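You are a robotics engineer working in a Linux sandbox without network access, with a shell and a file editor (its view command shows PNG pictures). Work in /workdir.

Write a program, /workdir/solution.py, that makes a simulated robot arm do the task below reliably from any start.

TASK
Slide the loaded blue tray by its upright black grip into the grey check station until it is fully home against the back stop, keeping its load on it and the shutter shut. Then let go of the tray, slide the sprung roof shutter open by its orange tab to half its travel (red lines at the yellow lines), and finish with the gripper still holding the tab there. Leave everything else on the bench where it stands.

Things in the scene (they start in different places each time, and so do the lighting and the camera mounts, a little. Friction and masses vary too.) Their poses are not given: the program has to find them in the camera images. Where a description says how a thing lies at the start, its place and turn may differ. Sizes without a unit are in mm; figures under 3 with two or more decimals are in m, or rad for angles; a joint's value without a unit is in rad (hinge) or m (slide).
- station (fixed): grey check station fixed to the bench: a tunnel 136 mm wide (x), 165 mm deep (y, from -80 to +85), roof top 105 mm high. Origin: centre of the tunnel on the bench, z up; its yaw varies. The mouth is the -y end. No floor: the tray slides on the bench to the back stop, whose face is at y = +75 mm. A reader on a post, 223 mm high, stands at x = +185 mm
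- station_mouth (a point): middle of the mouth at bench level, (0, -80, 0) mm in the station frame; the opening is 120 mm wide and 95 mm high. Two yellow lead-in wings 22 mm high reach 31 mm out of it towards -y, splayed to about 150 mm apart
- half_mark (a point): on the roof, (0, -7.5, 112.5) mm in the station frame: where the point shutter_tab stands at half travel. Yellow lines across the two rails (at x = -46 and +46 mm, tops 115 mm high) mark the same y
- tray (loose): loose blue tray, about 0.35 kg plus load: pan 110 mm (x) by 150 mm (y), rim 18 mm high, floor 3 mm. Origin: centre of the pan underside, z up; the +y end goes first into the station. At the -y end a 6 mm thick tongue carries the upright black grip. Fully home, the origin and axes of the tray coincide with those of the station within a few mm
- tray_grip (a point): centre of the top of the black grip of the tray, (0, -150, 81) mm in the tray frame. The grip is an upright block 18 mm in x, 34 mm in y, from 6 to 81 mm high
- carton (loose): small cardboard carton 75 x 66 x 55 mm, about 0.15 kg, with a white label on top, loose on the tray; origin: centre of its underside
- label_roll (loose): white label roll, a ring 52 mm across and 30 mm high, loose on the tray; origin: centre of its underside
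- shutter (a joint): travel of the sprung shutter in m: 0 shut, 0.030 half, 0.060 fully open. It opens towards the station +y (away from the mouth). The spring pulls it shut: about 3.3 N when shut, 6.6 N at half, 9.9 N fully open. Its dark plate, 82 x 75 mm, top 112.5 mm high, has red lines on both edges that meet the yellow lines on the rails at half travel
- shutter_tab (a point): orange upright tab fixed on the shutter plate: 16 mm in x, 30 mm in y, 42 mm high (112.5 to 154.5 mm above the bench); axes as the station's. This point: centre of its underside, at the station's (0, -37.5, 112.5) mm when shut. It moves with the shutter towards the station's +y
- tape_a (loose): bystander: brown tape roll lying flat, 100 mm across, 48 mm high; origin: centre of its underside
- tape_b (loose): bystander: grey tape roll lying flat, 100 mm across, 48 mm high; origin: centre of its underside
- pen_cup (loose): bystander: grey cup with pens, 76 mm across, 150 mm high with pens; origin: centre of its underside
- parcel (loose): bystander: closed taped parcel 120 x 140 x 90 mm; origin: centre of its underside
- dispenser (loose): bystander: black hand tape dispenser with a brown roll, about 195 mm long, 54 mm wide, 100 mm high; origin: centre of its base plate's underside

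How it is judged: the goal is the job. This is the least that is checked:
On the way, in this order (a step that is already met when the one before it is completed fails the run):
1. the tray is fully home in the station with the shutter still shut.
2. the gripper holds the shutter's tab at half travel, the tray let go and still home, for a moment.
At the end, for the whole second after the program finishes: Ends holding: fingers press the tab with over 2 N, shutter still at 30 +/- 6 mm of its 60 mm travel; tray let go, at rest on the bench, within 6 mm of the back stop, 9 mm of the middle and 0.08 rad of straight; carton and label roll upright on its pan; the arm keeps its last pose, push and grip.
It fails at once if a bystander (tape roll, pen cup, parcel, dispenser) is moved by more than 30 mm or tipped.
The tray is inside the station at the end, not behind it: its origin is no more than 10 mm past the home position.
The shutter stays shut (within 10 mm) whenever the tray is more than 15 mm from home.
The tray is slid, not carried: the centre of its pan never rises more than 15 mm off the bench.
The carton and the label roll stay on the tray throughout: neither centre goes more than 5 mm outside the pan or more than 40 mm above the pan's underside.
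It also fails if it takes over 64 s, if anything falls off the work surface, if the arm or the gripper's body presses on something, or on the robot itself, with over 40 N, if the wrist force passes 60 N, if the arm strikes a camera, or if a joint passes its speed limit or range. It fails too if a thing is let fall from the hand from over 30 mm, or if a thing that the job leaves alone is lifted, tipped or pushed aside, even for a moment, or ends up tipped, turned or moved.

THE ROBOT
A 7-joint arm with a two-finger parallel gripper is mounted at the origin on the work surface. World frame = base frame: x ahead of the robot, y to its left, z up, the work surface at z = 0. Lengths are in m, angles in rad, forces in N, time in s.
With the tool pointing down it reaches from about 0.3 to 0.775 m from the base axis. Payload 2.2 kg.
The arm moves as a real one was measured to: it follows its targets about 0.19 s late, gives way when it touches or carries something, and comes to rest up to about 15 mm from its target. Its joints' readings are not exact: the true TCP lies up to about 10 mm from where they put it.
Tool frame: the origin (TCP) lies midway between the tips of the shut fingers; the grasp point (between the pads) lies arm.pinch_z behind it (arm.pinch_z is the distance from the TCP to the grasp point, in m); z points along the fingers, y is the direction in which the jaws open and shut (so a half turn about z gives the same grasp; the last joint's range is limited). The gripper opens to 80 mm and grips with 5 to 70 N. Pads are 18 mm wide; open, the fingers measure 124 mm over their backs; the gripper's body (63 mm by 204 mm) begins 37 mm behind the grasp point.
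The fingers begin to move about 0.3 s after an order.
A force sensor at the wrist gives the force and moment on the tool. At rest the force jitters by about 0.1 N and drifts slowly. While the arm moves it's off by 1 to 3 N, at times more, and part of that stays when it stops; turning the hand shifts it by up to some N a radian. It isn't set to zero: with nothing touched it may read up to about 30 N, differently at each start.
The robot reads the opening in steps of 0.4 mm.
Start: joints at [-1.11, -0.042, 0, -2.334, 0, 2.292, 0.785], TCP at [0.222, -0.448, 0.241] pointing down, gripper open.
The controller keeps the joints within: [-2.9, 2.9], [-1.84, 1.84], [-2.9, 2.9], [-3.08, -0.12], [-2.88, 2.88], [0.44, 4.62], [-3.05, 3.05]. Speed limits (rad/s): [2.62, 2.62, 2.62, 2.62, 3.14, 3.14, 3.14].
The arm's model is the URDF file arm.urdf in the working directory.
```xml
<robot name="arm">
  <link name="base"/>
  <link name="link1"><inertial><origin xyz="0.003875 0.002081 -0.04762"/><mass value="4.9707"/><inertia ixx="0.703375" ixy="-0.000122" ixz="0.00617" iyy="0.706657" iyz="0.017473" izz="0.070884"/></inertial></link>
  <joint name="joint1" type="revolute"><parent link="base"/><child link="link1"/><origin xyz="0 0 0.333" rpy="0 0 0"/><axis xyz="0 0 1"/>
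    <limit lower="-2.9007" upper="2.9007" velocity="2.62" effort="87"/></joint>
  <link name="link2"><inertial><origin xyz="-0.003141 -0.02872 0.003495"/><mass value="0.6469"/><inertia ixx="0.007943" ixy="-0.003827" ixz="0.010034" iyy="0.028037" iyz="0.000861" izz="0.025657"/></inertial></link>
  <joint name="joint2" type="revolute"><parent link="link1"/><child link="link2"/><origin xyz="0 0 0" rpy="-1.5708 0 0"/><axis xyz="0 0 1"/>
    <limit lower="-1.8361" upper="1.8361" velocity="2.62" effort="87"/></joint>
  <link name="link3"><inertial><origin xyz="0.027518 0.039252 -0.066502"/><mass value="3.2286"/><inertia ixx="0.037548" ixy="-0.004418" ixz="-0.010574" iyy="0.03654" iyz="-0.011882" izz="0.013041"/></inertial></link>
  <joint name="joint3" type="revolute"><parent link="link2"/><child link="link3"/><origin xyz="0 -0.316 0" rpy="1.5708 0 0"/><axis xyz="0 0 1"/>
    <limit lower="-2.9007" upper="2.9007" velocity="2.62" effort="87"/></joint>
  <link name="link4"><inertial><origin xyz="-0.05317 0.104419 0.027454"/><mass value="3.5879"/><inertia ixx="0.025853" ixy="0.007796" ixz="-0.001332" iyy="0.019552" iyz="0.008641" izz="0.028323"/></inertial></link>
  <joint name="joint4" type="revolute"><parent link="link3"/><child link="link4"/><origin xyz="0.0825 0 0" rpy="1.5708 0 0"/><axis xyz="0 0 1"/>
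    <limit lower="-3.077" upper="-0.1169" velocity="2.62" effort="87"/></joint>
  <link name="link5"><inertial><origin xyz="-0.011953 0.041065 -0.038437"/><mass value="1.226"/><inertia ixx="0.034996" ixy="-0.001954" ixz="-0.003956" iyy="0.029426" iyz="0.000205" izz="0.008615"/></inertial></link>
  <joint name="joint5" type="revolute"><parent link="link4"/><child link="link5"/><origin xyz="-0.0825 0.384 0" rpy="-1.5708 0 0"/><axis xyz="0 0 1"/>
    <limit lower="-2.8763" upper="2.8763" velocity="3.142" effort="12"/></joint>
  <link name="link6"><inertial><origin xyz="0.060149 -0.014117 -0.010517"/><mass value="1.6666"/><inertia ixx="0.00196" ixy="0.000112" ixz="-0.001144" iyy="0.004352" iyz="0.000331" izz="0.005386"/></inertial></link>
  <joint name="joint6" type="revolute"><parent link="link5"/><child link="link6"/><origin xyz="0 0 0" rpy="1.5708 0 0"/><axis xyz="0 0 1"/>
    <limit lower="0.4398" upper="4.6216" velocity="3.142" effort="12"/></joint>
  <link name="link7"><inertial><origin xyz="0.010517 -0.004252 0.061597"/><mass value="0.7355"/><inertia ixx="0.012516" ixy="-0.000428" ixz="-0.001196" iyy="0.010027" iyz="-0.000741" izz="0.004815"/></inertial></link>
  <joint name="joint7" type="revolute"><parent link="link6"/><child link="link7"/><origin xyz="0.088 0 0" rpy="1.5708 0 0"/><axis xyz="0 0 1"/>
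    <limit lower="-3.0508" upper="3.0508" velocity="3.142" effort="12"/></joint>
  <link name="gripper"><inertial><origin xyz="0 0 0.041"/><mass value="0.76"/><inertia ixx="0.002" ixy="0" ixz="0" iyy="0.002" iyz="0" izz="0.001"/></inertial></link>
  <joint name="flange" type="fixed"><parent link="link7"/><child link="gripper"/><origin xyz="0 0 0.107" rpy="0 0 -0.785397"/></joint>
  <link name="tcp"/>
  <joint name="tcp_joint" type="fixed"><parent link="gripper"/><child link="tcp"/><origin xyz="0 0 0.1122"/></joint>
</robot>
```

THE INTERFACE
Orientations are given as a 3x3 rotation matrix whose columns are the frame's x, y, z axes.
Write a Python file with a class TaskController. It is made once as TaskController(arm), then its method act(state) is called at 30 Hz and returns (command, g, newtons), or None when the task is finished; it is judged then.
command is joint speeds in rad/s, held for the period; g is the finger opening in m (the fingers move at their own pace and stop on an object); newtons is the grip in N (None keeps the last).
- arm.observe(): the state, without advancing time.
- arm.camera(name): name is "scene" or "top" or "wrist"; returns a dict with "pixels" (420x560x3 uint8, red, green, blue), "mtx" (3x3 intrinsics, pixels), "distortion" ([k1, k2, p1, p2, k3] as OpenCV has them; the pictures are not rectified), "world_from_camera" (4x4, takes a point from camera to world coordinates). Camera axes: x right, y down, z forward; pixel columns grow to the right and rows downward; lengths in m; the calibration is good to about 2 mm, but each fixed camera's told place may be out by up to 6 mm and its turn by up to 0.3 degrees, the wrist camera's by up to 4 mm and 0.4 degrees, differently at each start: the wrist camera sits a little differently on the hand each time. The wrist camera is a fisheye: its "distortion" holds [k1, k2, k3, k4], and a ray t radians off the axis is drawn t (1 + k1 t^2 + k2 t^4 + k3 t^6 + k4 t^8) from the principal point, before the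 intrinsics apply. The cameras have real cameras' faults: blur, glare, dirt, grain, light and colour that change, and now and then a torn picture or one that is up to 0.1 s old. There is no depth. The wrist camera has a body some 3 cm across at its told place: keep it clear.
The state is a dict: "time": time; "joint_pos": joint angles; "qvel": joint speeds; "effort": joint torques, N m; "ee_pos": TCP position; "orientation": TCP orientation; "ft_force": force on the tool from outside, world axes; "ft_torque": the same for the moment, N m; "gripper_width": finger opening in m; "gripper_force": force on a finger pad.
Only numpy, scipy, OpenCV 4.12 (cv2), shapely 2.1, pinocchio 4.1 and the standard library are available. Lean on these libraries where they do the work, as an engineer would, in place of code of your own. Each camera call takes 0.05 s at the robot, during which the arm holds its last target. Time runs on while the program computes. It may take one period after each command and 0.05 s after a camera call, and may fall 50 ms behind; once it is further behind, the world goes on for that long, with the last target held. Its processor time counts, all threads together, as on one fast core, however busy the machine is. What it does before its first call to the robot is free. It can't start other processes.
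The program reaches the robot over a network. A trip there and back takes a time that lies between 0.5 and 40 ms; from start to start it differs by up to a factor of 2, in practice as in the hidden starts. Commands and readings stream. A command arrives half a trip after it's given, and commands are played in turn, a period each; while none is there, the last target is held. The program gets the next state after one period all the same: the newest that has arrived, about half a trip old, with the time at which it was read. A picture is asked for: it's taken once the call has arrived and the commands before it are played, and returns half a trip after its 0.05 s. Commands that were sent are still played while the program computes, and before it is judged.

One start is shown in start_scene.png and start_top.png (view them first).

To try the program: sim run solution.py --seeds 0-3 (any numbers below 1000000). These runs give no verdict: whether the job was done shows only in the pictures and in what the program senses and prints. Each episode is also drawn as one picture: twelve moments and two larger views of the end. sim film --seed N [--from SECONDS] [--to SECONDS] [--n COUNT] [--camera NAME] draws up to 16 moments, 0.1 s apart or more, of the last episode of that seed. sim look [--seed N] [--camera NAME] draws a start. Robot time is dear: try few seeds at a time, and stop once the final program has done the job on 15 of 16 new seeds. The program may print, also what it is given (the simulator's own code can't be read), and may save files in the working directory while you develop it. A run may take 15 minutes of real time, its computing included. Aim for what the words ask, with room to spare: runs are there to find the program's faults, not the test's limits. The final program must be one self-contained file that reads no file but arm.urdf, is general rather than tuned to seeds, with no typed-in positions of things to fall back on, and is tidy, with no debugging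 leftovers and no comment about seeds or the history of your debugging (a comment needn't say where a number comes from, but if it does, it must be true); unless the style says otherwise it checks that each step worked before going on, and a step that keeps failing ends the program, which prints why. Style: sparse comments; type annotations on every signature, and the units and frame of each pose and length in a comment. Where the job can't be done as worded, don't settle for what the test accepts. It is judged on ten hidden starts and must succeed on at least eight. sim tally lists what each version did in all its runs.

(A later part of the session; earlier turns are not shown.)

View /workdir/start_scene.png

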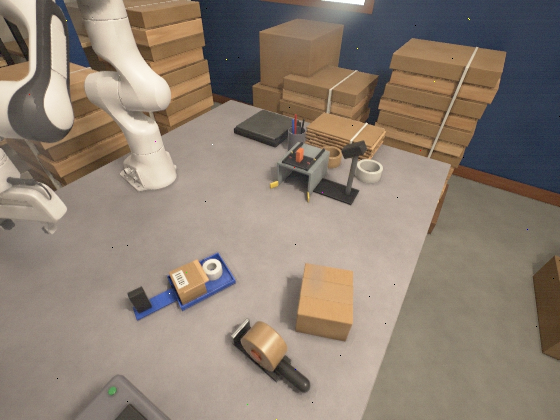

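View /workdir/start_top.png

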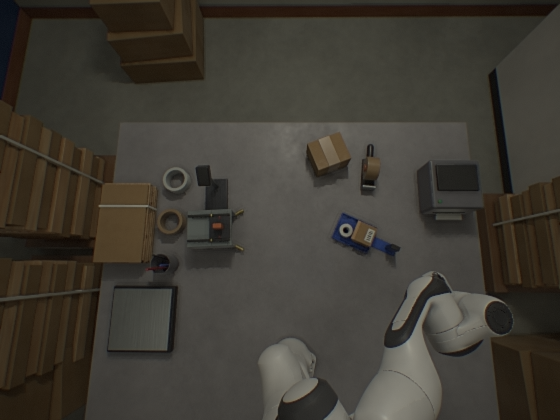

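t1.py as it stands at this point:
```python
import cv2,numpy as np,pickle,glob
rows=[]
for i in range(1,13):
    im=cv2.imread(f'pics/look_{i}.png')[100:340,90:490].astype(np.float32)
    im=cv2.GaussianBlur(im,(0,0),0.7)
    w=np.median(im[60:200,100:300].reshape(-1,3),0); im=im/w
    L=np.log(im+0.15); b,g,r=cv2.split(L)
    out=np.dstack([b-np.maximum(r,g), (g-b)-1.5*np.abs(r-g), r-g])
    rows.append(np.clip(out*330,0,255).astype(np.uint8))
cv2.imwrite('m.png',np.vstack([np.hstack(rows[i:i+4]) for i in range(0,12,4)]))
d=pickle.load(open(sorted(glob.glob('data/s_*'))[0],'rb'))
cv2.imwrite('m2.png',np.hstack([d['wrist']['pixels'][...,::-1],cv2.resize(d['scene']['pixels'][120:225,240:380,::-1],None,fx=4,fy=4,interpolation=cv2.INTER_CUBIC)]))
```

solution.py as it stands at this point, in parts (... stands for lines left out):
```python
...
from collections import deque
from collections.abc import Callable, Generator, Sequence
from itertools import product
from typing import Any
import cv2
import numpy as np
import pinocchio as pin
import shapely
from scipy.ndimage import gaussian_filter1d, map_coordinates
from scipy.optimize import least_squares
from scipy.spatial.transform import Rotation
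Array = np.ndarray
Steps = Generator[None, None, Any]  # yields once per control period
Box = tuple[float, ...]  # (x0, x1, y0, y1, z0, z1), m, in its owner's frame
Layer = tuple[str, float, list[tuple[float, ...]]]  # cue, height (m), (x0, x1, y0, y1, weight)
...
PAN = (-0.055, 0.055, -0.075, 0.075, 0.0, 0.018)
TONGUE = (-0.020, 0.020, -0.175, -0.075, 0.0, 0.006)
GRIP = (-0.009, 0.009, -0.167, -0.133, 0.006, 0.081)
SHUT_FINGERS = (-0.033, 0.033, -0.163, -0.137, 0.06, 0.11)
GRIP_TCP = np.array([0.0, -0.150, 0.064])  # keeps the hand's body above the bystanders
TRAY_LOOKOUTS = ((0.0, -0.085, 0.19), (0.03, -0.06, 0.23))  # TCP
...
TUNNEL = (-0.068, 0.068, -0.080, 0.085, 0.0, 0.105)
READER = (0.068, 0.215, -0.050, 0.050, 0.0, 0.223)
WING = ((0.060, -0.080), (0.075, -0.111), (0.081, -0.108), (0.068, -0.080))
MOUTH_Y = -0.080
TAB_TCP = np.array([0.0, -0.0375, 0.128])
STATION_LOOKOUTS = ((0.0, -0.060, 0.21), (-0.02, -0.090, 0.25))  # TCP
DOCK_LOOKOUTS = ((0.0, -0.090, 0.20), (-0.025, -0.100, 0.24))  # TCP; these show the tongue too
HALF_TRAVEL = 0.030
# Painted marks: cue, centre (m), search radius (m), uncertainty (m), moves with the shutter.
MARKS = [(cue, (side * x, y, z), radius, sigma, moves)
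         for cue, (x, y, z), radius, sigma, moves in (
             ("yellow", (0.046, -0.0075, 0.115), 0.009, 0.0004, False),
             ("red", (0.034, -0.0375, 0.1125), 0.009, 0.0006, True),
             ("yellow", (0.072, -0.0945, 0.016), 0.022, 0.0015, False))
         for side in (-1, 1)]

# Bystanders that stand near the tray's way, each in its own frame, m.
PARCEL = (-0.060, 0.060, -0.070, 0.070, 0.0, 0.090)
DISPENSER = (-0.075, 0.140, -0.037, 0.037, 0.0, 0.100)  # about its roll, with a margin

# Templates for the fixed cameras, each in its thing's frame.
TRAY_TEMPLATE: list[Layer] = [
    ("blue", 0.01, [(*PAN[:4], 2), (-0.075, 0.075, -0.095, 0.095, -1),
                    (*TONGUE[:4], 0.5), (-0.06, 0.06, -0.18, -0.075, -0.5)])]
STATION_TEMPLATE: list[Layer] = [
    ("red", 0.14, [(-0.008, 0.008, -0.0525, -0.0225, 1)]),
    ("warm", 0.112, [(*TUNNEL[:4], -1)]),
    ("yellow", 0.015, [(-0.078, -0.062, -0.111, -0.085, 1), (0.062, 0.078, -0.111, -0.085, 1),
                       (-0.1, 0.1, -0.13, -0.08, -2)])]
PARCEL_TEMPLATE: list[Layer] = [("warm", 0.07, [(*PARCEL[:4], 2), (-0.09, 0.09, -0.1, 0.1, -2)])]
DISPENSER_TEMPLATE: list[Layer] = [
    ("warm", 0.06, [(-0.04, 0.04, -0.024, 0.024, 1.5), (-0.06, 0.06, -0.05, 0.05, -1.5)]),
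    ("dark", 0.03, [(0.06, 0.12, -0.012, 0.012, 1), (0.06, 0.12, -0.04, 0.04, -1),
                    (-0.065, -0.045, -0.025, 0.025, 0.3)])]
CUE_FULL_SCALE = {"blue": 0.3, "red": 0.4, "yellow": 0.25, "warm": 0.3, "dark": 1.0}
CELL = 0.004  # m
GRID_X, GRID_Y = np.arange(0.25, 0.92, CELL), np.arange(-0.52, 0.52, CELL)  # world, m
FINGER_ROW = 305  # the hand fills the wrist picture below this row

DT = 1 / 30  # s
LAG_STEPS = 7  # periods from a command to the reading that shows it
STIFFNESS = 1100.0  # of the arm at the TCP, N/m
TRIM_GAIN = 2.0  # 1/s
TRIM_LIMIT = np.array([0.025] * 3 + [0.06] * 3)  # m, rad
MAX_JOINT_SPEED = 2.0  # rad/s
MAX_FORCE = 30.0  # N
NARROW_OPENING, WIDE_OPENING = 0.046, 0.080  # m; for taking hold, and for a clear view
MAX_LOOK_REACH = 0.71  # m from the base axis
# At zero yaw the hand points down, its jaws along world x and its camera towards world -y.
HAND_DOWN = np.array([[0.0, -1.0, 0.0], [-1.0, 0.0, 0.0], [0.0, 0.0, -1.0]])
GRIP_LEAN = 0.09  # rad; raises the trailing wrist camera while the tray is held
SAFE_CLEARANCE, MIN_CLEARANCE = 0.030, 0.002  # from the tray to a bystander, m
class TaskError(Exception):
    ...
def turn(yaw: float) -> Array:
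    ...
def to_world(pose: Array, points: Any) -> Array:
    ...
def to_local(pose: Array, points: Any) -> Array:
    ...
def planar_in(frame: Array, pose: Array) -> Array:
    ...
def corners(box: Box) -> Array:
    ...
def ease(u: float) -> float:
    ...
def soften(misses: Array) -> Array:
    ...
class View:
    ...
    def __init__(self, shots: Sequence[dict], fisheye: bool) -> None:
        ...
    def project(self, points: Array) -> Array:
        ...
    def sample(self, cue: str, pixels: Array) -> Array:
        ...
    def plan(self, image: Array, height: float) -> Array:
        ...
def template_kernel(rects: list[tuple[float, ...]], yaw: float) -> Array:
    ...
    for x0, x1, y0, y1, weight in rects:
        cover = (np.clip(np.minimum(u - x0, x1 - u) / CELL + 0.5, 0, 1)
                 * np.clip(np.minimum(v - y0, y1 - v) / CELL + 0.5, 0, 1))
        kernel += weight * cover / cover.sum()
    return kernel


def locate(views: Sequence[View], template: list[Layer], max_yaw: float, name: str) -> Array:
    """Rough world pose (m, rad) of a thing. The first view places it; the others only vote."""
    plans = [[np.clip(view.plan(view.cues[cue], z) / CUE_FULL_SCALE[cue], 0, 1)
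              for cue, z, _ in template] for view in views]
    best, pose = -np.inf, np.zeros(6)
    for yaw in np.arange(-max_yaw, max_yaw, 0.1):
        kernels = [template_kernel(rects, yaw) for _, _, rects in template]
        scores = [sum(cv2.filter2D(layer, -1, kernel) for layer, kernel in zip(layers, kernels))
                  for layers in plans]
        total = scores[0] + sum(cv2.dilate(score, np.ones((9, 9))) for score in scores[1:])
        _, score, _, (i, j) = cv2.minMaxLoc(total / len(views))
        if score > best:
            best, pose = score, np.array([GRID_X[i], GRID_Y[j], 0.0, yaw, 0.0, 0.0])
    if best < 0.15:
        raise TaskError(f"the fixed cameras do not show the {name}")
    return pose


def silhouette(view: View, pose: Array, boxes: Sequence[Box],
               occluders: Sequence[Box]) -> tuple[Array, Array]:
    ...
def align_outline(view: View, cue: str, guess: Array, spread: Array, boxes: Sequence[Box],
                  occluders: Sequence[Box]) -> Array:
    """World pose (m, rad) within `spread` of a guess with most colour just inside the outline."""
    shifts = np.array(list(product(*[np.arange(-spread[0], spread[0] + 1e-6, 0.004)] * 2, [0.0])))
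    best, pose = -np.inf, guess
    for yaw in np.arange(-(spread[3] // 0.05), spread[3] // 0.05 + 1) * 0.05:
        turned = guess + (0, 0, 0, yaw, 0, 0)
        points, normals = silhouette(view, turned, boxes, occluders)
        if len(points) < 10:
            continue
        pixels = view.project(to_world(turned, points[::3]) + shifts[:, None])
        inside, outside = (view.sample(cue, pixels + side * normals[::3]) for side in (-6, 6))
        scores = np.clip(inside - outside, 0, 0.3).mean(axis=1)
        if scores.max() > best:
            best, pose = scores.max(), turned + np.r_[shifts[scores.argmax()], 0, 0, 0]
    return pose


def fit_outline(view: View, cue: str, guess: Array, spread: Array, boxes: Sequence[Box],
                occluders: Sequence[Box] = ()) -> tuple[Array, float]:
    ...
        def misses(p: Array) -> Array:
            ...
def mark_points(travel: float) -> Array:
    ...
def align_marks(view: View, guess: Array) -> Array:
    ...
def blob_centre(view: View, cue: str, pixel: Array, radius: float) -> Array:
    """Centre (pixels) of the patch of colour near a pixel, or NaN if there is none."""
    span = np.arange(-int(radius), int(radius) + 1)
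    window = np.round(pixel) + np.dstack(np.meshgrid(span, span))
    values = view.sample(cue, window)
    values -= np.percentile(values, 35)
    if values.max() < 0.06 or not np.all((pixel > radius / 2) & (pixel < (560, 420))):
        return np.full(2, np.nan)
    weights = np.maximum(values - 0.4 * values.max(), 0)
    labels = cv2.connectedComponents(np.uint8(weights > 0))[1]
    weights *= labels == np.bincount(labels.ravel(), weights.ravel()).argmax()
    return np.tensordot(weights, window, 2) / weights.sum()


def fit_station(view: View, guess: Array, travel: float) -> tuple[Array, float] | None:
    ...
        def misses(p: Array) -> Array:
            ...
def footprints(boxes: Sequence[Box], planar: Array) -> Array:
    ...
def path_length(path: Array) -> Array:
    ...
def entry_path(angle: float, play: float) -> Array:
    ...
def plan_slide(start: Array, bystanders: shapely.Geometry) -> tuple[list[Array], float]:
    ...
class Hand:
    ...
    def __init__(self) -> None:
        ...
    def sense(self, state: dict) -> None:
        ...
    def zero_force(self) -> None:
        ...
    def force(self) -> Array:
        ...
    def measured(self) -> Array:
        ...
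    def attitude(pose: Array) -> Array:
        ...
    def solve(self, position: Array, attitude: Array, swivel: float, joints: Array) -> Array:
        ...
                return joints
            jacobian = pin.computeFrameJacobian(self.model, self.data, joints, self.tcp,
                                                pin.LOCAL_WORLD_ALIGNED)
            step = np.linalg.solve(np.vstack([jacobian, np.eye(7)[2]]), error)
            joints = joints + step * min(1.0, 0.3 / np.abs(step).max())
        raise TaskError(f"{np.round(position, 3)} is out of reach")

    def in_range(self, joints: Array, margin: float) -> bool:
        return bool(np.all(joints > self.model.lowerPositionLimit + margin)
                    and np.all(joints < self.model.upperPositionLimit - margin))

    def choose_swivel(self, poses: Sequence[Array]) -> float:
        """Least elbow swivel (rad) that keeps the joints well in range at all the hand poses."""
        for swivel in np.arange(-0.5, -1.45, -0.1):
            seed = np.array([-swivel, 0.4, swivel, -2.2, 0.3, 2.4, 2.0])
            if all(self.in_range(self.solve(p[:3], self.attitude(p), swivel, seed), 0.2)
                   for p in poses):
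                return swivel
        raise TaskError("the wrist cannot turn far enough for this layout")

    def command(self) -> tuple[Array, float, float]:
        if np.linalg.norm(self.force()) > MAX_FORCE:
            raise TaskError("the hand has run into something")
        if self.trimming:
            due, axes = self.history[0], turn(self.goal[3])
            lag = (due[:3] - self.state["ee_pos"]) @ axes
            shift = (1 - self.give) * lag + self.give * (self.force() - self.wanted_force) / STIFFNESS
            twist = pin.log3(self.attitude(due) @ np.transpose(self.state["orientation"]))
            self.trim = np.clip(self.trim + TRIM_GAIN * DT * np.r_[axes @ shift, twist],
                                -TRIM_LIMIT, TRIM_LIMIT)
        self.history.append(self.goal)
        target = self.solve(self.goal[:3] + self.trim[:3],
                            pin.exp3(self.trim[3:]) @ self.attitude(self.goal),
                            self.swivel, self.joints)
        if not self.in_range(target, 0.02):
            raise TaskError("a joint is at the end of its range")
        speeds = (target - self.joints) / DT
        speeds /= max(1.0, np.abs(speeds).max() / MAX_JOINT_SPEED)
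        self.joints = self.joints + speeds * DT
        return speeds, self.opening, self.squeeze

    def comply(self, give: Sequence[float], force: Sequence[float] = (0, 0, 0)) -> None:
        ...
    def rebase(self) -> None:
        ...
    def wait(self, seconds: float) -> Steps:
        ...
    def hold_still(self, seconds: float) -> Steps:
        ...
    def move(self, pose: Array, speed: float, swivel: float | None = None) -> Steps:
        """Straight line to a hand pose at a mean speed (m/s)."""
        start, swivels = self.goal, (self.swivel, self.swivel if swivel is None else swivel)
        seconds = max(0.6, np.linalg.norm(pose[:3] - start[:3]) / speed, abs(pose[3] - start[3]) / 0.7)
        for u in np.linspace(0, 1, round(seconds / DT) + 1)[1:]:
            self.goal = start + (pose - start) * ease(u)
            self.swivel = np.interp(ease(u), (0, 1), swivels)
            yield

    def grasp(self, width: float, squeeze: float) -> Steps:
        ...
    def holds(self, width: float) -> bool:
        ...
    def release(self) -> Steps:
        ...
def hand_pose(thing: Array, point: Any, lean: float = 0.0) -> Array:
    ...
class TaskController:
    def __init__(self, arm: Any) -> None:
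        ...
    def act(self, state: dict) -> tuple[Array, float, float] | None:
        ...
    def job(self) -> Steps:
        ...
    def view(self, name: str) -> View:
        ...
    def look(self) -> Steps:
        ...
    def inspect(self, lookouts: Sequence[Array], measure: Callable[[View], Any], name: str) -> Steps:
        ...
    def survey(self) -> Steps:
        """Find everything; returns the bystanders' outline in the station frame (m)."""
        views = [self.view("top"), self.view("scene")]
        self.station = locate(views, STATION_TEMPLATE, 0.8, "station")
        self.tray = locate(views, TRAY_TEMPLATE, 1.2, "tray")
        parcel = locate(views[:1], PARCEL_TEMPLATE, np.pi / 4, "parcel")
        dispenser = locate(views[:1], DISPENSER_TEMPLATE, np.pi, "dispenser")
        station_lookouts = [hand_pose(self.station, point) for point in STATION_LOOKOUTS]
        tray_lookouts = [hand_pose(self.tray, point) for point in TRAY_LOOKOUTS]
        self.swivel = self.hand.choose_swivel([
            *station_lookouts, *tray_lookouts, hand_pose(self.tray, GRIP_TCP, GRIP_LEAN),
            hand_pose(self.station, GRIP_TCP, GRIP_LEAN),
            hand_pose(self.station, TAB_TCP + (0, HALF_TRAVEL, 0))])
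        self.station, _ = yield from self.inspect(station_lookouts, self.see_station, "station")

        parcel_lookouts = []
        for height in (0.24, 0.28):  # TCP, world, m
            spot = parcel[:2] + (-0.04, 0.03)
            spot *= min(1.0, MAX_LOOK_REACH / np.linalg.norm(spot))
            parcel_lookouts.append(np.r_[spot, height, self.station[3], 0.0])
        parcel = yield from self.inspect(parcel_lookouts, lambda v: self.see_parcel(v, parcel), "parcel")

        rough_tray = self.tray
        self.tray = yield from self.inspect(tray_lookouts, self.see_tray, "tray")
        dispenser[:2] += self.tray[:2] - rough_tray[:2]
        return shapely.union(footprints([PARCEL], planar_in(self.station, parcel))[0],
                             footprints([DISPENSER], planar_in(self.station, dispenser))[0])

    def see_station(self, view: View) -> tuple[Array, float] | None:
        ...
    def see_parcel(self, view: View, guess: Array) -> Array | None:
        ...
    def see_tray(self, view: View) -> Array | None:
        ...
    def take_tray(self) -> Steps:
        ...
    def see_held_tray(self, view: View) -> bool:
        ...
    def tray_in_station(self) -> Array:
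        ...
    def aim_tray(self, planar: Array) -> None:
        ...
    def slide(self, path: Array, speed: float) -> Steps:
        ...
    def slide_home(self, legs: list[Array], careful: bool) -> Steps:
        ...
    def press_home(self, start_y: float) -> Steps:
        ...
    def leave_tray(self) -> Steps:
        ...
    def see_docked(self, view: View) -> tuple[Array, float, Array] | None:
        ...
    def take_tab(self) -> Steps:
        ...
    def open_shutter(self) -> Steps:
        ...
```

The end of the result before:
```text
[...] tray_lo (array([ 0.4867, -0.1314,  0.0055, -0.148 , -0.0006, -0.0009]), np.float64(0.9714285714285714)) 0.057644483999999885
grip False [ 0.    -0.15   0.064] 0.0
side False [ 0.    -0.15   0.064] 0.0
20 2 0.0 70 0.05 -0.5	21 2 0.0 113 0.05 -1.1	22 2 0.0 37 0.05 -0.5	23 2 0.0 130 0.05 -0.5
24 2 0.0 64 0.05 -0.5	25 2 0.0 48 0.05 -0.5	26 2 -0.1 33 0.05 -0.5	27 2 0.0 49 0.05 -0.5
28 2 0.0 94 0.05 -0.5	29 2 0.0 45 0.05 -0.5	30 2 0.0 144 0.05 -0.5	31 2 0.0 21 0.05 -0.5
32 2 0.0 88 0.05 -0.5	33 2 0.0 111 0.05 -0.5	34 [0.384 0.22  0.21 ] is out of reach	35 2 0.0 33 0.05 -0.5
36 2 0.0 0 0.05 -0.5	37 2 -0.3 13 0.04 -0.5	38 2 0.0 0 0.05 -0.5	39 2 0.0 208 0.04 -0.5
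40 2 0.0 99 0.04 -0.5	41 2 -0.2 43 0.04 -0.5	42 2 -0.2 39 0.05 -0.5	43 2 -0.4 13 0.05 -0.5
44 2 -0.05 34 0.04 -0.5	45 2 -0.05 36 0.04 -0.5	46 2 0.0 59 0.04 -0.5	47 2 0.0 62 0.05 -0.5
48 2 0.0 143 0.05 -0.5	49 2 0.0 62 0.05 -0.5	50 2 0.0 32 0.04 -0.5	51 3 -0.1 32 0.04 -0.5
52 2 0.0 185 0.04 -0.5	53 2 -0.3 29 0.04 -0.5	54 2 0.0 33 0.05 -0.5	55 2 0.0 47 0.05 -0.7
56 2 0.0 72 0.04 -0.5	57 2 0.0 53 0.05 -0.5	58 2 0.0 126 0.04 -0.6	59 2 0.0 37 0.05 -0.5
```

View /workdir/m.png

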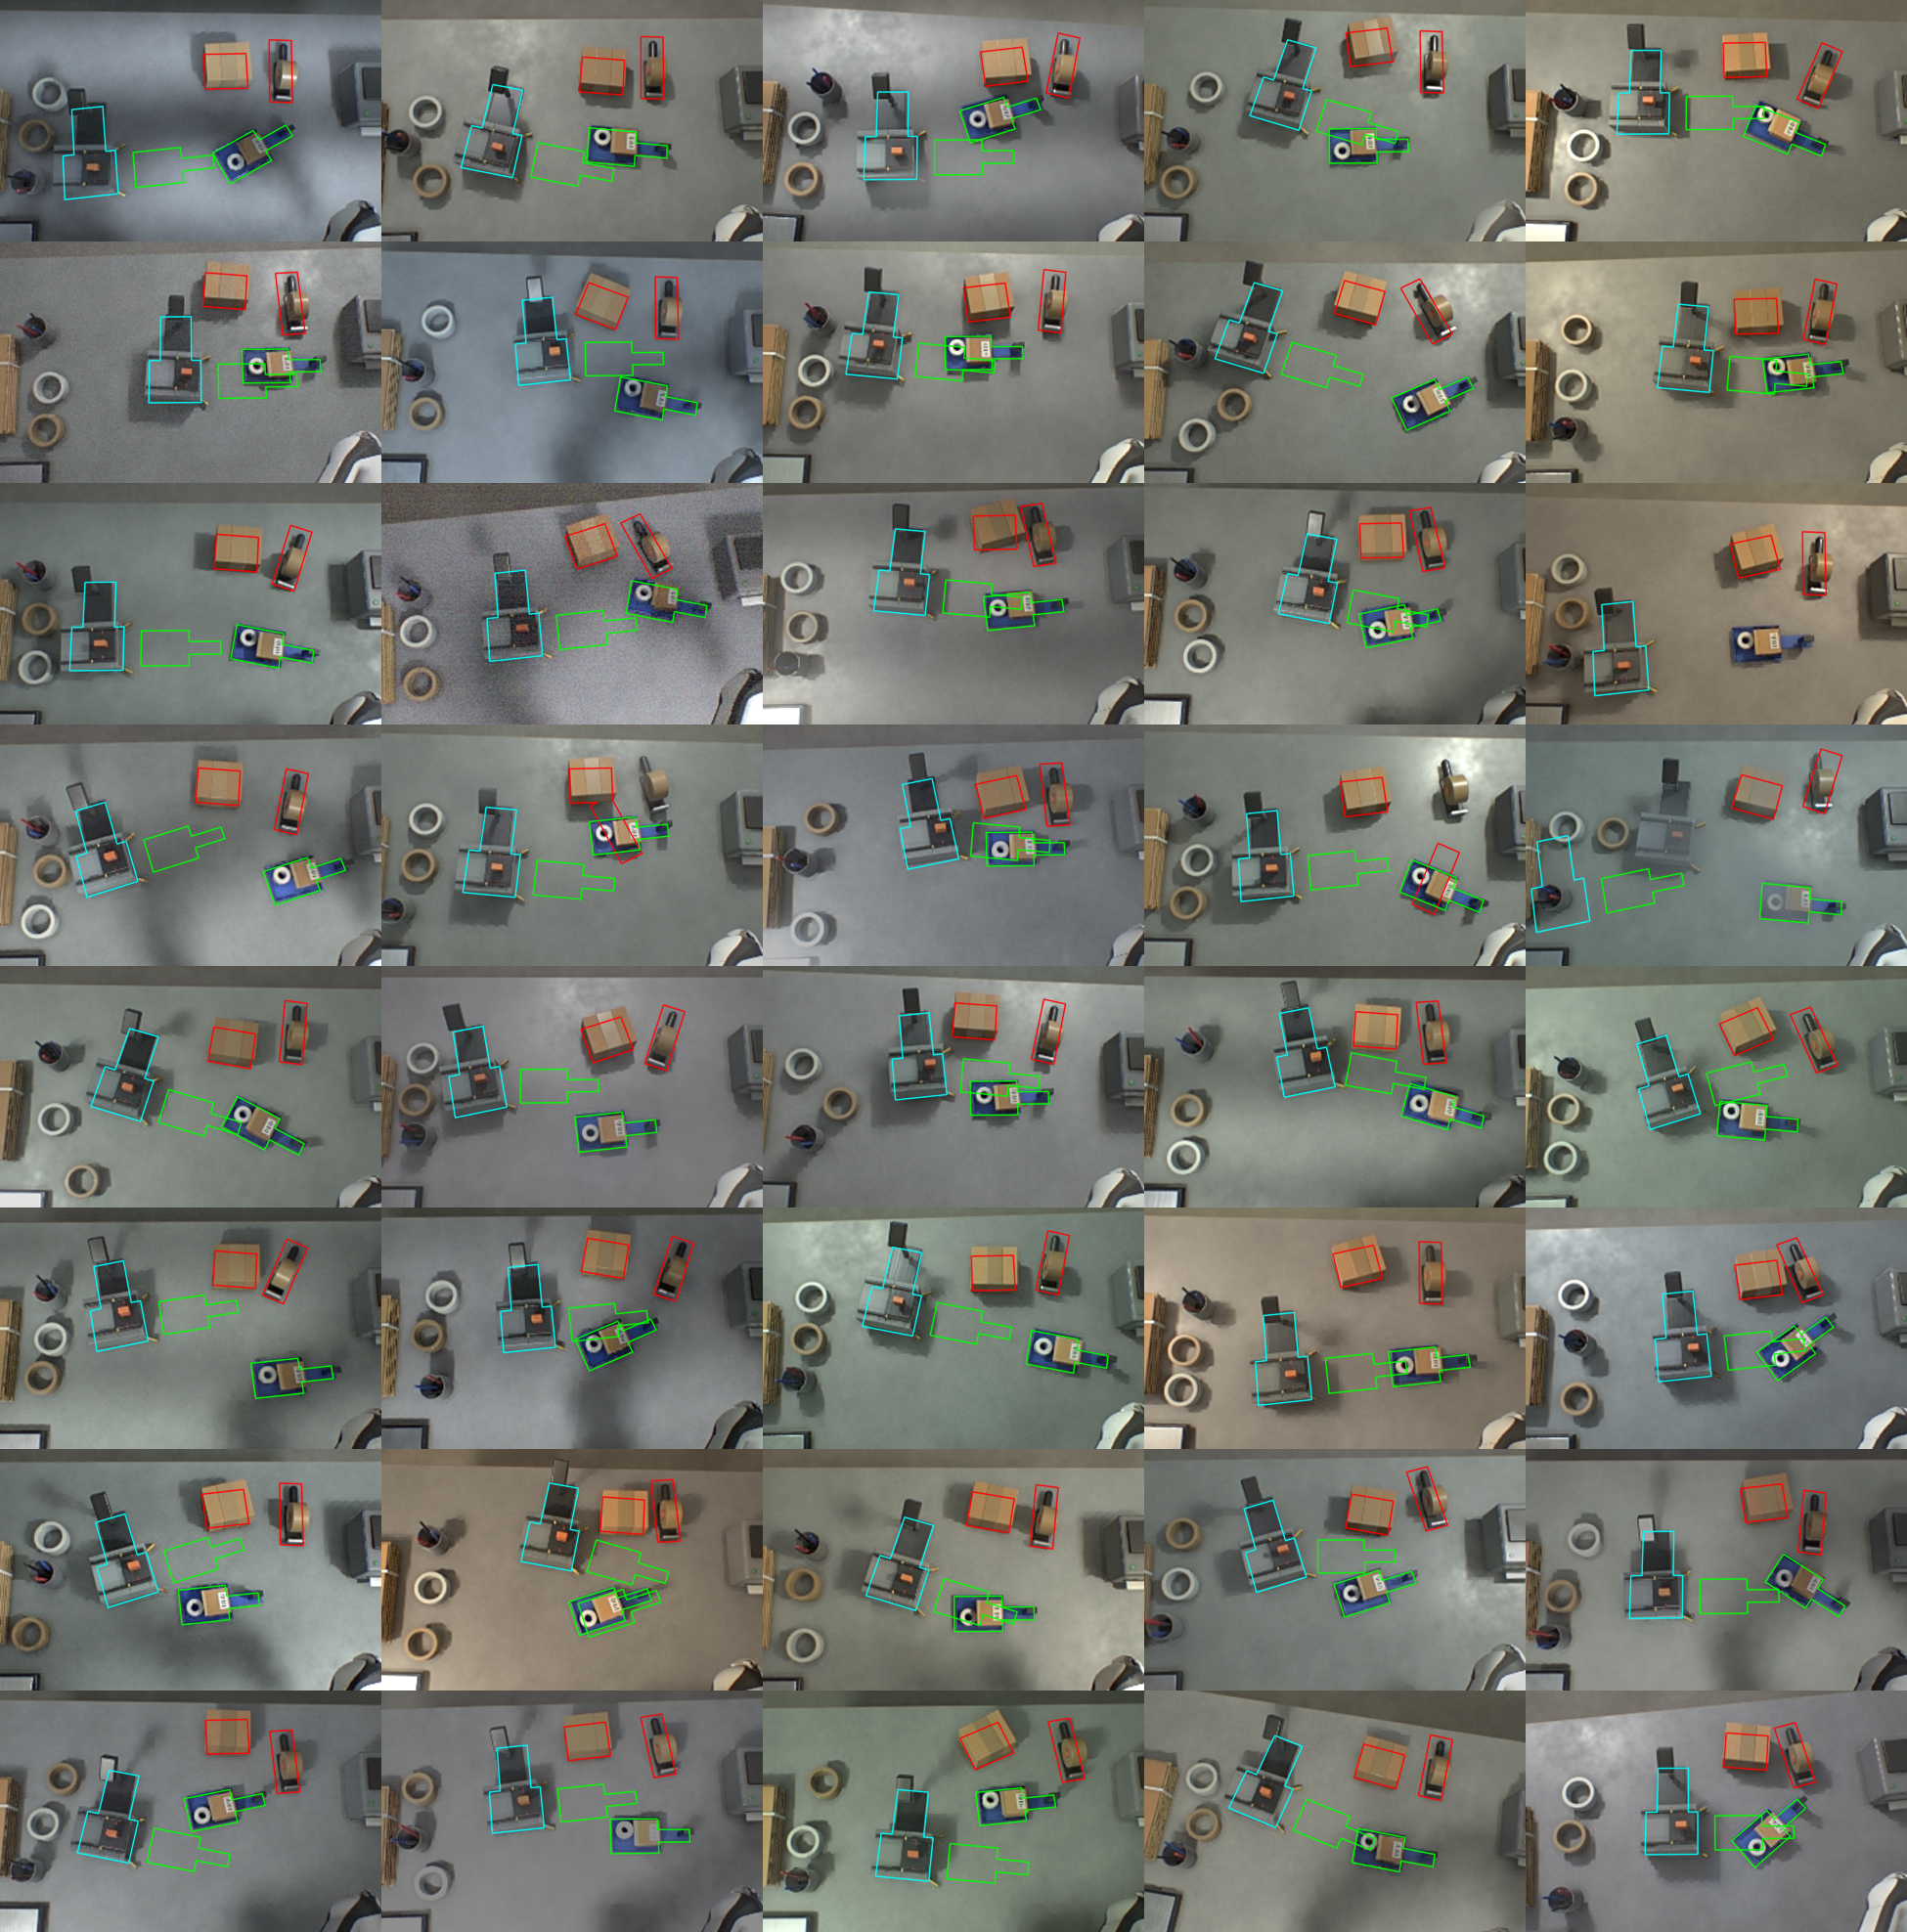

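```bash
cd /workdir; cat > rep.py <<'E'
class R:
    def __init__(s): s.s=open('solution.py').read()
    def __call__(s,a,b,n=1):
        assert s.s.count(a)==n,(a,s.s.count(a)); s.s=s.s.replace(a,b)
    def between(s,a,b,new):
        i=s.s.index(a); j=s.s.index(b,i); s.s=s.s[:i]+new+s.s[j:]
    def save(s): open('solution.py','w').write(s.s)
E
python3 - <<'E'
from rep import R
rep=R()
rep('(0.034, -0.0375, 0.1125), 0.009, 0.0006','(0.036, -0.0375, 0.1125), 0.009, 0.0007')
rep('values.max() < 0.06','values.max() < 0.04')
rep('''max_yaw: float, name: str) -> Array:
    """Rough world pose (m, rad) of a thing. The first view places it; the others only vote."""
''','''max_yaw: float, name: str,
           others: Sequence[Array] = ()) -> Array:
    """Rough world pose (m, rad) of a thing that is not at any of the other world poses.

    The first view places it; the rest only vote.
    """
    free = np.ones((len(GRID_Y), len(GRID_X)), np.uint8)
    for other in others:
        free[np.hypot(GRID_X - other[0], GRID_Y[:, None] - other[1]) < 0.09] = 0
''')
rep('cv2.minMaxLoc(total / len(views))','cv2.minMaxLoc(total / len(views), free)')
rep('np.pi / 4, "parcel")','np.pi / 4, "parcel", [self.tray])')
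rep('np.pi, "dispenser")','np.pi, "dispenser", [self.tray, parcel])')
rep('''    ("warm", 0.112, [(*TUNNEL[:4], -1)]),
''','''    ("warm", 0.112, [(*TUNNEL[:4], -1), (-0.1, 0.1, -0.14, 0.085, -0.7)]),
    ("dark", 0.0, [(0.08, 0.2, -0.035, 0.035, 0.5), (-0.06, 0.06, -0.22, -0.13, -0.3)]),
''')
rep('"red": 0.4','"red": 0.3')
rep.between('    def choose_swivel','    def command','''    def wrist_excess(self, pose: Array, swivel: float) -> float:
        """How far (rad) a hand pose takes the last joint past its working range."""
        seed = np.array([-swivel, 0.4, swivel, -2.2, 0.3, 2.4, 2.0])
        return max(0.0, self.solve(pose[:3], self.attitude(pose), swivel, seed)[6] - MAX_WRIST_TURN)

    def choose_swivel(self, poses: Sequence[Array]) -> float:
        """Least elbow swivel (rad) that lets the wrist turn to all the hand poses."""
        spare_turn = np.array([0, 0, 0, -0.1, 0])
        return min(np.arange(-0.5, -1.25, -0.1),
                   key=lambda swivel: max(self.wrist_excess(p + spare_turn, swivel) for p in poses))

''')
rep('''        """Straight line to a hand pose at a mean speed (m/s)."""
        start, swivels = self.goal, (self.swivel, self.swivel if swivel is None else swivel)
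''','''        """Straight line to a hand pose at a mean speed (m/s), turning as far as the wrist can."""
        start, swivels = self.goal, (self.swivel, self.swivel if swivel is None else swivel)
        pose = pose + (0, 0, 0, self.wrist_excess(pose, swivels[1]), 0)
''')
rep.between('    def in_range','    def wrist_excess','')
rep('''        if not self.in_range(target, 0.02):
''','''        if np.any((target < self.model.lowerPositionLimit + 0.02)
                  | (target > self.model.upperPositionLimit - 0.02)):
''')
rep('MAX_FORCE = 30.0','MAX_WRIST_TURN = 2.93  # rad, of the last joint\nMAX_FORCE = 30.0')
rep('''            *station_lookouts, *tray_lookouts, hand_pose(self.tray, GRIP_TCP, GRIP_LEAN),
            hand_pose(self.station, GRIP_TCP, GRIP_LEAN),
''','''            hand_pose(self.tray, GRIP_TCP, GRIP_LEAN), hand_pose(self.station, GRIP_TCP, GRIP_LEAN),
''')
rep.save()
E
cat > t5.py <<'E'
import pickle,glob,cv2,numpy as np
import solution as S, inspect
from solution import *
src=inspect.getsource(S.locate).replace('return pose','return pose,best').replace('best < 0.15','False'); exec(src)
np.set_printoptions(precision=2,suppress=True,linewidth=150)
d=pickle.load(open(sorted(glob.glob('data/s_*'))[0],'rb')); cam=d['top']; out=[]
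for k,f in enumerate([f'pics/look_{i}.png' for i in range(1,13)]+open('looks.txt').read().split()):
    cam['pixels']=cv2.imread(f)[...,::-1].copy(); vs=[View([cam],False)]; o=[]; s=''
    for T,y in((STATION_TEMPLATE,.8),(TRAY_TEMPLATE,1.2),(PARCEL_TEMPLATE,.78),(DISPENSER_TEMPLATE,3.14)):
        p,b=locate(vs,T,y,'',o[1:]); p2,b2=locate(vs,T,y,'',o[1:]+[p]); o.append(p); s+=f' | {p[[0,1,3]]} {b:.2f} {b2:.2f}'+('!!' if b-b2<.25 else '')
    if '!!' in s or k<3: print(k+1 if k<12 else k+8,s)
E
OMP_NUM_THREADS=1 python3 t5.py;  OMP_NUM_THREADS=1 python3 t3.py | grep st_
cat > t6.py <<'E'
import numpy as np, itertools
from solution import *
np.set_printoptions(precision=2,suppress=True,linewidth=150)
q0=np.array([-1.11,-0.042,0,-2.334,0,2.292,0.785])
for (sx,sy,sa),(tx,ty,ta) in itertools.product([(.44,.28,-.3),(.4,.28,.05),(.5,.28,-.35),(.64,.28,-.35),(.64,.05,.35),(.44,.05,-.35)],[(.42,-.1,-.6),(.62,-.3,.6)]):
    c=TaskController(None); h=c.hand; pin.framesForwardKinematics(h.model,h.data,q0); T=h.data.oMf[h.tcp]
    h.sense(dict(joint_pos=q0,ft_force=np.zeros(3),ee_pos=T.translation.copy(),orientation=T.rotation.copy())); h.trimming=False
    st=np.array([sx,sy,0,sa,0,0]); tr=np.array([tx,ty,0,ta,0,0])
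    sw=h.choose_swivel([hand_pose(tr,GRIP_TCP,GRIP_LEAN),hand_pose(st,GRIP_TCP,GRIP_LEAN),hand_pose(st,TAB_TCP+(0,.03,0))])
    seq=[hand_pose(st,p) for p in STATION_LOOKOUTS]+[np.r_[.7,-.1,.24,sa,0],np.r_[.7,-.1,.28,sa,0]]+[hand_pose(tr,p) for p in TRAY_LOOKOUTS]+[hand_pose(tr,GRIP_TCP,GRIP_LEAN),hand_pose(st,GRIP_TCP-(0,.21,0),GRIP_LEAN),hand_pose(st,GRIP_TCP,GRIP_LEAN),hand_pose(st,GRIP_TCP+(0,0,.106))]+[hand_pose(st,p) for p in DOCK_LOOKOUTS]+[hand_pose(st,TAB_TCP+d) for d in((0,0,.05),(0,0,0),(0,.03,0))]
    ex=[];vm=0;Q=[]
    try:
        for p in seq:
            for _ in h.move(p,.28,sw): vm=max(vm,np.abs(h.command()[0]).max()); Q.append(h.joints)
            ex.append(h.goal[3]-p[3])
    except TaskError as e: print(e)
    print(st[[0,1,3]],tr[[0,1,3]],round(sw,1),np.array(ex),round(vm,2),np.max(Q,0)[[1,6]])
E
python3 t6.py
```

```text
1  | [0.59 0.26 0.3 ] 2.40 0.86 | [ 0.49 -0.13 -0.2 ] 0.72 0.44 | [ 0.82 -0.13 -0.08] 0.74 0.39 | [ 0.71 -0.29 -0.04] 1.15 0.69
2  | [ 0.47  0.25 -0.1 ] 1.39 0.59 | [ 0.49 -0.15 -0.4 ] 0.73 0.44 | [ 0.75 -0.12  0.32] 0.72 0.47 | [ 0.73 -0.3   0.06] 1.02 0.77!!
3  | [ 0.61  0.03 -0.  ] 1.41 0.59 | [ 0.54 -0.23 -0.1 ] 0.75 0.44 | [ 0.79 -0.16 -0.18] 0.79 0.42 | [ 0.73 -0.36 -0.24] 1.19 0.86
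6  | [ 0.47  0.23 -0.1 ] 2.05 0.78 | [ 0.6  -0.07 -0.2 ] 0.73 0.48!! | [ 0.8  -0.16 -0.18] 0.76 0.43 | [ 0.75 -0.32  0.36] 1.20 0.76
7  | [ 0.58  0.2  -0.3 ] 1.55 0.57 | [ 0.5 -0.1  0. ] 0.78 0.47 | [ 0.75 -0.14 -0.08] 0.79 0.44 | [ 0.71 -0.39 -0.14] 1.05 0.82!!
11  | [ 0.5  0.2 -0.4] 1.25 0.57 | [ 0.55 -0.11 -0.3 ] 0.73 0.51!! | [ 0.77 -0.19 -0.08] 0.60 0.39!! | [ 0.68 -0.39  0.06] 0.80 0.78!!
22  | [ 0.47  0.18 -0.  ] 1.16 0.89 | [ 0.59 -0.12  0.3 ] 0.74 0.48 | [ 0.77 -0.18  0.02] 0.74 0.43 | [ 0.74 -0.37 -0.24] 1.04 0.83!!
24  | [ 0.61  0.22 -0.  ] 2.00 0.72 | [ 0.56 -0.19 -0.4 ] 0.75 0.55!! | [ 0.79 -0.11  0.02] 0.72 0.44 | [ 0.71 -0.34 -0.44] 1.14 0.85
25  | [ 0.53  0.03 -0.  ] 1.55 0.65 | [ 0.57 -0.26  0.  ] 0.72 0.36 | [ 0.83 -0.13 -0.08] 0.77 0.37 | [ 0.75 -0.35  0.06] 0.91 0.69!!
28  | [ 0.64  0.27 -0.3 ] 1.83 0.73 | [ 0.45 -0.28  0.4 ] 0.81 0.47 | [ 0.79 -0.1  -0.28] 0.76 0.42 | [ 0.73 -0.33  0.46] 0.98 0.91!!
29  | [ 0.57  0.08 -0.1 ] 1.44 0.47 | [ 0.55 -0.24  0.1 ] 0.71 0.45 | [ 0.74 -0.15  0.02] 0.71 0.44 | [ 0.73 -0.35 -0.24] 1.14 1.00!!
32  | [ 0.63  0.15 -0.1 ] 1.60 0.52 | [ 0.56 -0.19  0.1 ] 0.75 0.44 | [ 0.83 -0.16  0.02] 0.63 0.40!! | [ 0.79 -0.3   0.16] 0.98 0.59
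33  | [ 0.61  0.07 -0.2 ] 2.16 0.69 | [ 0.51 -0.18  0.2 ] 0.75 0.45 | [ 0.8  -0.17  0.02] 0.67 0.47!! | [ 0.77 -0.33  0.16] 1.01 0.69
35  | [0.51 0.25 0.3 ] 1.78 0.75 | [ 0.47 -0.33  0.3 ] 0.81 0.64!! | [ 0.79 -0.11 -0.08] 0.74 0.42 | [ 0.7  -0.34 -0.24] 1.16 0.75
36  | [ 0.5   0.24 -0.1 ] 1.46 0.85 | [ 0.62 -0.15  0.1 ] 0.75 0.42 | [ 0.79 -0.08  0.02] 0.70 0.42 | [ 0.77 -0.29 -0.14] 0.80 0.65!!
37  | [0.61 0.06 0.1 ] 1.64 0.68 | [ 0.57 -0.2   0.  ] 0.75 0.45 | [ 0.75 -0.17  0.12] 0.74 0.44 | [ 0.73 -0.35  0.06] 0.99 0.76!!
38  | [0.49 0.2  0.1 ] 1.77 0.81 | [ 0.46 -0.31 -0.4 ] 0.75 0.48 | [ 0.75 -0.11  0.12] 0.77 0.44 | [ 0.75 -0.39  0.16] 0.83 0.77!!
39  | [ 0.59  0.13 -0.1 ] 0.84 0.57 | [ 0.4  -0.23 -0.1 ] 0.41 0.38!! | [ 0.75 -0.15 -0.28] 0.61 0.30 | [ 0.77 -0.36 -0.34] 0.66 0.47!!
43  | [0.64 0.08 0.2 ] 2.04 0.86 | [ 0.52 -0.31 -0.3 ] 0.74 0.62!! | [ 0.78 -0.15 -0.08] 0.71 0.47!! | [ 0.74 -0.34  0.06] 1.08 0.80
44  | [0.54 0.13 0.3 ] 1.46 0.49 | [ 0.48 -0.1  -0.1 ] 0.68 0.44!! | [ 0.77 -0.12  0.42] 0.74 0.46 | [ 0.71 -0.35  0.36] 0.94 0.66
47  | [ 0.65  0.18 -0.2 ] 1.50 0.53 | [ 0.51 -0.33 -0.2 ] 0.77 0.60!! | [ 0.77 -0.14 -0.08] 0.71 0.43 | [ 0.78 -0.34 -0.24] 1.15 0.74
49  | [0.49 0.09 0.1 ] 1.33 0.60 | [ 0.51 -0.24  0.6 ] 0.81 0.43 | [ 0.75 -0.16  0.12] 0.75 0.42 | [ 0.75 -0.3   0.36] 1.02 0.96!!
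50  | [0.56 0.18 0.3 ] 1.66 0.80 | [ 0.47 -0.06  0.1 ] 0.77 0.52!! | [ 0.79 -0.13  0.12] 0.69 0.47!! | [ 0.74 -0.35 -0.04] 1.17 0.72
51  | [ 0.67  0.05 -0.2 ] 2.29 0.86 | [ 0.45 -0.09  0.3 ] 0.83 0.46 | [ 0.77 -0.18 -0.08] 0.63 0.45!! | [ 0.75 -0.33  0.06] 0.92 0.78!!
53  | [0.61 0.17 0.3 ] 1.71 0.75 | [ 0.51 -0.1   0.3 ] 0.81 0.47 | [ 0.77 -0.13 -0.18] 0.77 0.46 | [ 0.8  -0.33  0.26] 0.90 0.66!!
57  | [ 0.44  0.14 -0.1 ] 1.92 0.68 | [ 0.6  -0.17  0.1 ] 0.67 0.42 | [ 0.81 -0.13  0.42] 0.65 0.50!! | [ 0.76 -0.4   0.16] 1.06 0.88!!
58  | [ 0.63  0.22 -0.4 ] 1.83 0.71 | [ 0.46 -0.15 -0.2 ] 0.72 0.42 | [ 0.74 -0.16 -0.28] 0.78 0.54!! | [ 0.7  -0.34 -0.24] 1.20 0.76
st_hi (array([ 0.5014,  0.2552,  0.0037, -0.2368,  0.0002, -0.0053]), np.float64(-0.00017329964038685972)) 0.06119948799999997
st_mid (array([ 0.5011,  0.2549,  0.0059, -0.2346, -0.0016, -0.0058]), np.float64(-4.087329040084394e-05)) 0.06290817000000004
st_mouth (array([ 0.5007,  0.254 ,  0.0068, -0.2361, -0.0008, -0.0044]), np.float64(0.0001277506088542995)) 0.061782348000000153
st_hi (array([ 0.618 ,  0.269 ,  0.0068,  0.2803, -0.0002, -0.0005]), np.float64(-0.0002880022347298082)) 0.06461135200000001
st_mid (array([ 0.6171,  0.2686,  0.0075,  0.2862, -0.0043, -0.0032]), np.float64(-0.0001246864327531317)) 0.06413998799999998
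st_mouth (array([ 0.6163,  0.2685,  0.0071,  0.2888, -0.0036, -0.0018]), np.float64(-0.00016925357493570008)) 0.06634313699999961
[ 0.44  0.28 -0.3 ] [ 0.42 -0.1  -0.6 ] -1.0 [0.29 0.52 0.   0.   0.   0.   0.   0.   0.   0.28 0.31 0.54 0.14 0.   0.  ] 2.0 [0.83 2.96]
Traceback (most recent call last):
  File "/workdir/t6.py", line 9, in <module>
    sw=h.choose_swivel([hand_pose(tr,GRIP_TCP,GRIP_LEAN),hand_pose(st,GRIP_TCP,GRIP_LEAN),hand_pose(st,TAB_TCP+(0,.03,0))])
  File "/workdir/solution.py", line 461, in choose_swivel
    return min(np.arange(-0.5, -1.25, -0.1),
  File "/workdir/solution.py", line 462, in <lambda>
    key=lambda swivel: max(self.wrist_excess(p + spare_turn, swivel) for p in poses))
                       ~~~^^^^^^^^^^^^^^^^^^^^^^^^^^^^^^^^^^^^^^^^^^^^^^^^^^^^^^^^^^
  File "/workdir/solution.py", line 462, in <genexpr>
    key=lambda swivel: max(self.wrist_excess(p + spare_turn, swivel) for p in poses))
                           ~~~~~~~~~~~~~~~~~^^^^^^^^^^^^^^^^^^^^^^^^
  File "/workdir/solution.py", line 456, in wrist_excess
    return max(0.0, self.solve(pose[:3], self.attitude(pose), swivel, seed)[6] - MAX_WRIST_TURN)
                    ~~~~~~~~~~^^^^^^^^^^^^^^^^^^^^^^^^^^^^^^^^^^^^^^^^^^^^^
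  File "/workdir/solution.py", line 451, in solve
    raise TaskError(f"{np.round(position, 3)} is out of reach")
solution.TaskError: [ 0.7  -0.42  0.06] is out of reach
```

```bash
cd /workdir; python3 - <<'E'
from rep import R
rep=R()
rep.between('    def wrist_excess','    def command','''    def posture(self, pose: Array, swivel: float) -> Array:
        """Joint angles for a hand pose, found without regard to where the arm is now."""
        bearing = np.arctan2(pose[1], pose[0])
        seed = np.array([bearing - swivel, 0.4, swivel, -2.2, 0.3, 2.4, 2.1 + bearing - pose[3]])
        return self.solve(pose[:3], self.attitude(pose), swivel, seed)

    def choose_swivel(self, poses: Sequence[Array]) -> float:
        """Least elbow swivel (rad) that lets the wrist turn to all the hand poses."""
        for swivel in np.arange(-0.5, -1.25, -0.1):
            if max(self.posture(pose, swivel)[6] for pose in poses) < MAX_WRIST_TURN - 0.08:
                break
        return swivel

''')
rep.between('        pose = pose + (0, 0, 0, self.wrist_excess','        for u in np.linspace(0, 1, round(seconds','''        joints = self.posture(pose, swivels[1])
        pose = pose + (0, 0, 0, max(0.0, joints[6] - MAX_WRIST_TURN), 0)
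        seconds = max(0.6, np.linalg.norm(pose[:3] - start[:3]) / speed,
                      np.abs(joints - self.joints).max() / (0.45 * MAX_JOINT_SPEED))
''')
rep('[self.tray, parcel])','[self.tray, self.station, parcel])')
rep.save()
E
sed -i 's/(.62,-.3,.6)/(.6,-.28,.1)/' t6.py; python3 t6.py
cat > mkdev.py <<'E'
s=open('solution.py').read()
s+='''

import pickle as _pk, time as _tm
_Base=TaskController
class TaskController(_Base):
    def __init__(s,arm):
        s.log=[]; s.shots=[]; s.notes=[]
        class A:
            def camera(_,n):
                c=arm.camera(n); s.shots.append((n,c,s.hand.state)); return c
        super().__init__(A())
    def act(s,st):
        r=super().act(st); h=s.hand
        s.log.append(dict(st=st,goal=h.goal.copy(),due=h.history[0].copy(),meas=h.measured(),trim=h.trim.copy(),F=h.force(),tis=s.tray_in_station(),q=h.joints.copy()))
        if r is None:
            for n in('top','scene','wrist'): s.arm.camera(n)
            tag=_tm.time_ns()//10**6%10**9
            print('log',tag,'swivel %.1f'%s.swivel,'station',np.round(s.station,3),'tray',np.round(s.tray,3),'held',np.round(s.held_at*1e3,1),'F',np.round(h.force(),1),'pad',round(st['gripper_force'],1))
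            _pk.dump((s.log,s.shots,_notes),open('data/r_%d.pkl'%tag,'wb'))
        return r
_notes=[]
def _wrap(f):
    def g(*a,**k):
        r=f(*a,**k); _notes.append((f.__name__,[x for x in a if not isinstance(x,View)],r)); return r
    return g
fit_outline=_wrap(fit_outline); fit_station=_wrap(fit_station); plan_slide=_wrap(plan_slide)
'''
open('dev.py','w').write(s)
E
python3 mkdev.py; sim run dev.py --seeds 1-2
```

```text
[ 0.44  0.28 -0.3 ] [ 0.42 -0.1  -0.6 ] -1.0 [0.29 0.52 0.   0.   0.   0.   0.   0.   0.   0.28 0.31 0.54 0.14 0.   0.  ] 2.0 [0.83 2.96]
[ 0.44  0.28 -0.3 ] [ 0.6  -0.28  0.1 ] -1.0 [ 0.29  0.52  0.    0.    0.    0.    0.   -0.    0.    0.28  0.31  0.54  0.14  0.    0.  ] 2.0 [1.25 2.96]
[0.4  0.28 0.05] [ 0.42 -0.1  -0.6 ] -0.5 [-0.  0.  0.  0.  0.  0.  0.  0.  0.  0.  0.  0.  0.  0.  0.] 1.69 [0.62 2.91]
[0.4  0.28 0.05] [ 0.6  -0.28  0.1 ] -0.5 [-0.  0.  0.  0.  0.  0.  0.  0.  0.  0.  0.  0.  0.  0.  0.] 1.69 [1.   2.91]
[ 0.5   0.28 -0.35] [ 0.42 -0.1  -0.6 ] -0.9 [0.1  0.29 0.   0.   0.   0.   0.   0.   0.   0.06 0.1  0.3  0.   0.   0.  ] 2.0 [0.77 2.93]
[ 0.5   0.28 -0.35] [ 0.6  -0.28  0.1 ] -0.9 [ 0.1   0.29  0.    0.   -0.    0.    0.    0.    0.    0.06  0.1   0.3   0.    0.    0.  ] 1.72 [1.18 2.93]
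[ 0.64  0.28 -0.35] [ 0.42 -0.1  -0.6 ] -0.6 [0. 0. 0. 0. 0. 0. 0. 0. 0. 0. 0. 0. 0. 0. 0.] 1.46 [0.76 2.89]
[ 0.64  0.28 -0.35] [ 0.6  -0.28  0.1 ] -0.6 [ 0.  0.  0.  0. -0.  0.  0.  0.  0.  0.  0.  0.  0.  0.  0.] 1.46 [1.03 2.89]
[0.64 0.05 0.35] [ 0.42 -0.1  -0.6 ] -0.5 [0. 0. 0. 0. 0. 0. 0. 0. 0. 0. 0. 0. 0. 0. 0.] 1.52 [1.37 2.68]
[0.64 0.05 0.35] [ 0.6  -0.28  0.1 ] -0.5 [0. 0. 0. 0. 0. 0. 0. 0. 0. 0. 0. 0. 0. 0. 0.] 1.6 [1.37 1.84]
[ 0.44  0.05 -0.35] [ 0.42 -0.1  -0.6 ] -0.5 [0. 0. 0. 0. 0. 0. 0. 0. 0. 0. 0. 0. 0. 0. 0.] 1.5 [0.62 2.84]
[ 0.44  0.05 -0.35] [ 0.6  -0.28  0.1 ] -0.5 [ 0.  0.  0.  0. -0.  0.  0.  0.  0.  0.  0.  0.  0.  0.  0.] 1.5 [1.   2.84]
seed 1: ran (34.58 s, 0.78 s of it while the program computed)
  peaks (forces smoothed over 0.04 s; joint_speed as a share of its limit): {'wrist_N': 12.66, 'joint_speed': 0.53}
  printed:
    Sliding in at -0.10 rad, 39 mm from bystanders.
    Tray 3.4 mm short of home, -1.5 mm off the middle, 0.021 rad off straight; shutter at -0.1 mm.
    Shutter at 29.0 mm.
    Done: the tray is home and the shutter is held at half travel.
    log 223343003 swivel -0.5 station [ 0.616  0.268  0.007  0.289 -0.007 -0.003] tray [ 0.496 -0.134  0.01  -0.153 -0.    -0.   ] held [  -4.4 -149.6   61.3] F [-0.8 -6.8 -0.1] pad 39.8
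seed 2: ran (36.6 s, 0.8 s of it while the program computed)
  peaks (forces smoothed over 0.04 s; joint_speed as a share of its limit): {'wrist_N': 23.58, 'joint_speed': 0.53}
  printed:
    Sliding in at 0.00 rad, 106 mm from bystanders.
    Tray -2.1 mm short of home, -0.4 mm off the middle, 0.007 rad off straight; shutter at -0.3 mm.
    Shutter at 29.8 mm.
    Done: the tray is home and the shutter is held at half travel.
    log 223344378 swivel -0.5 station [ 0.501  0.254  0.007 -0.235 -0.004 -0.007] tray [ 0.475 -0.157  0.007 -0.492 -0.     0.   ] held [  -1.1 -149.6   61.6] F [-0.1 -7.   0.4] pad 39.9
seed 1 drawn, picture: /workdir/pics/film_6_1.png
seed 2 drawn, picture: /workdir/pics/film_6_2.png
2 run
```

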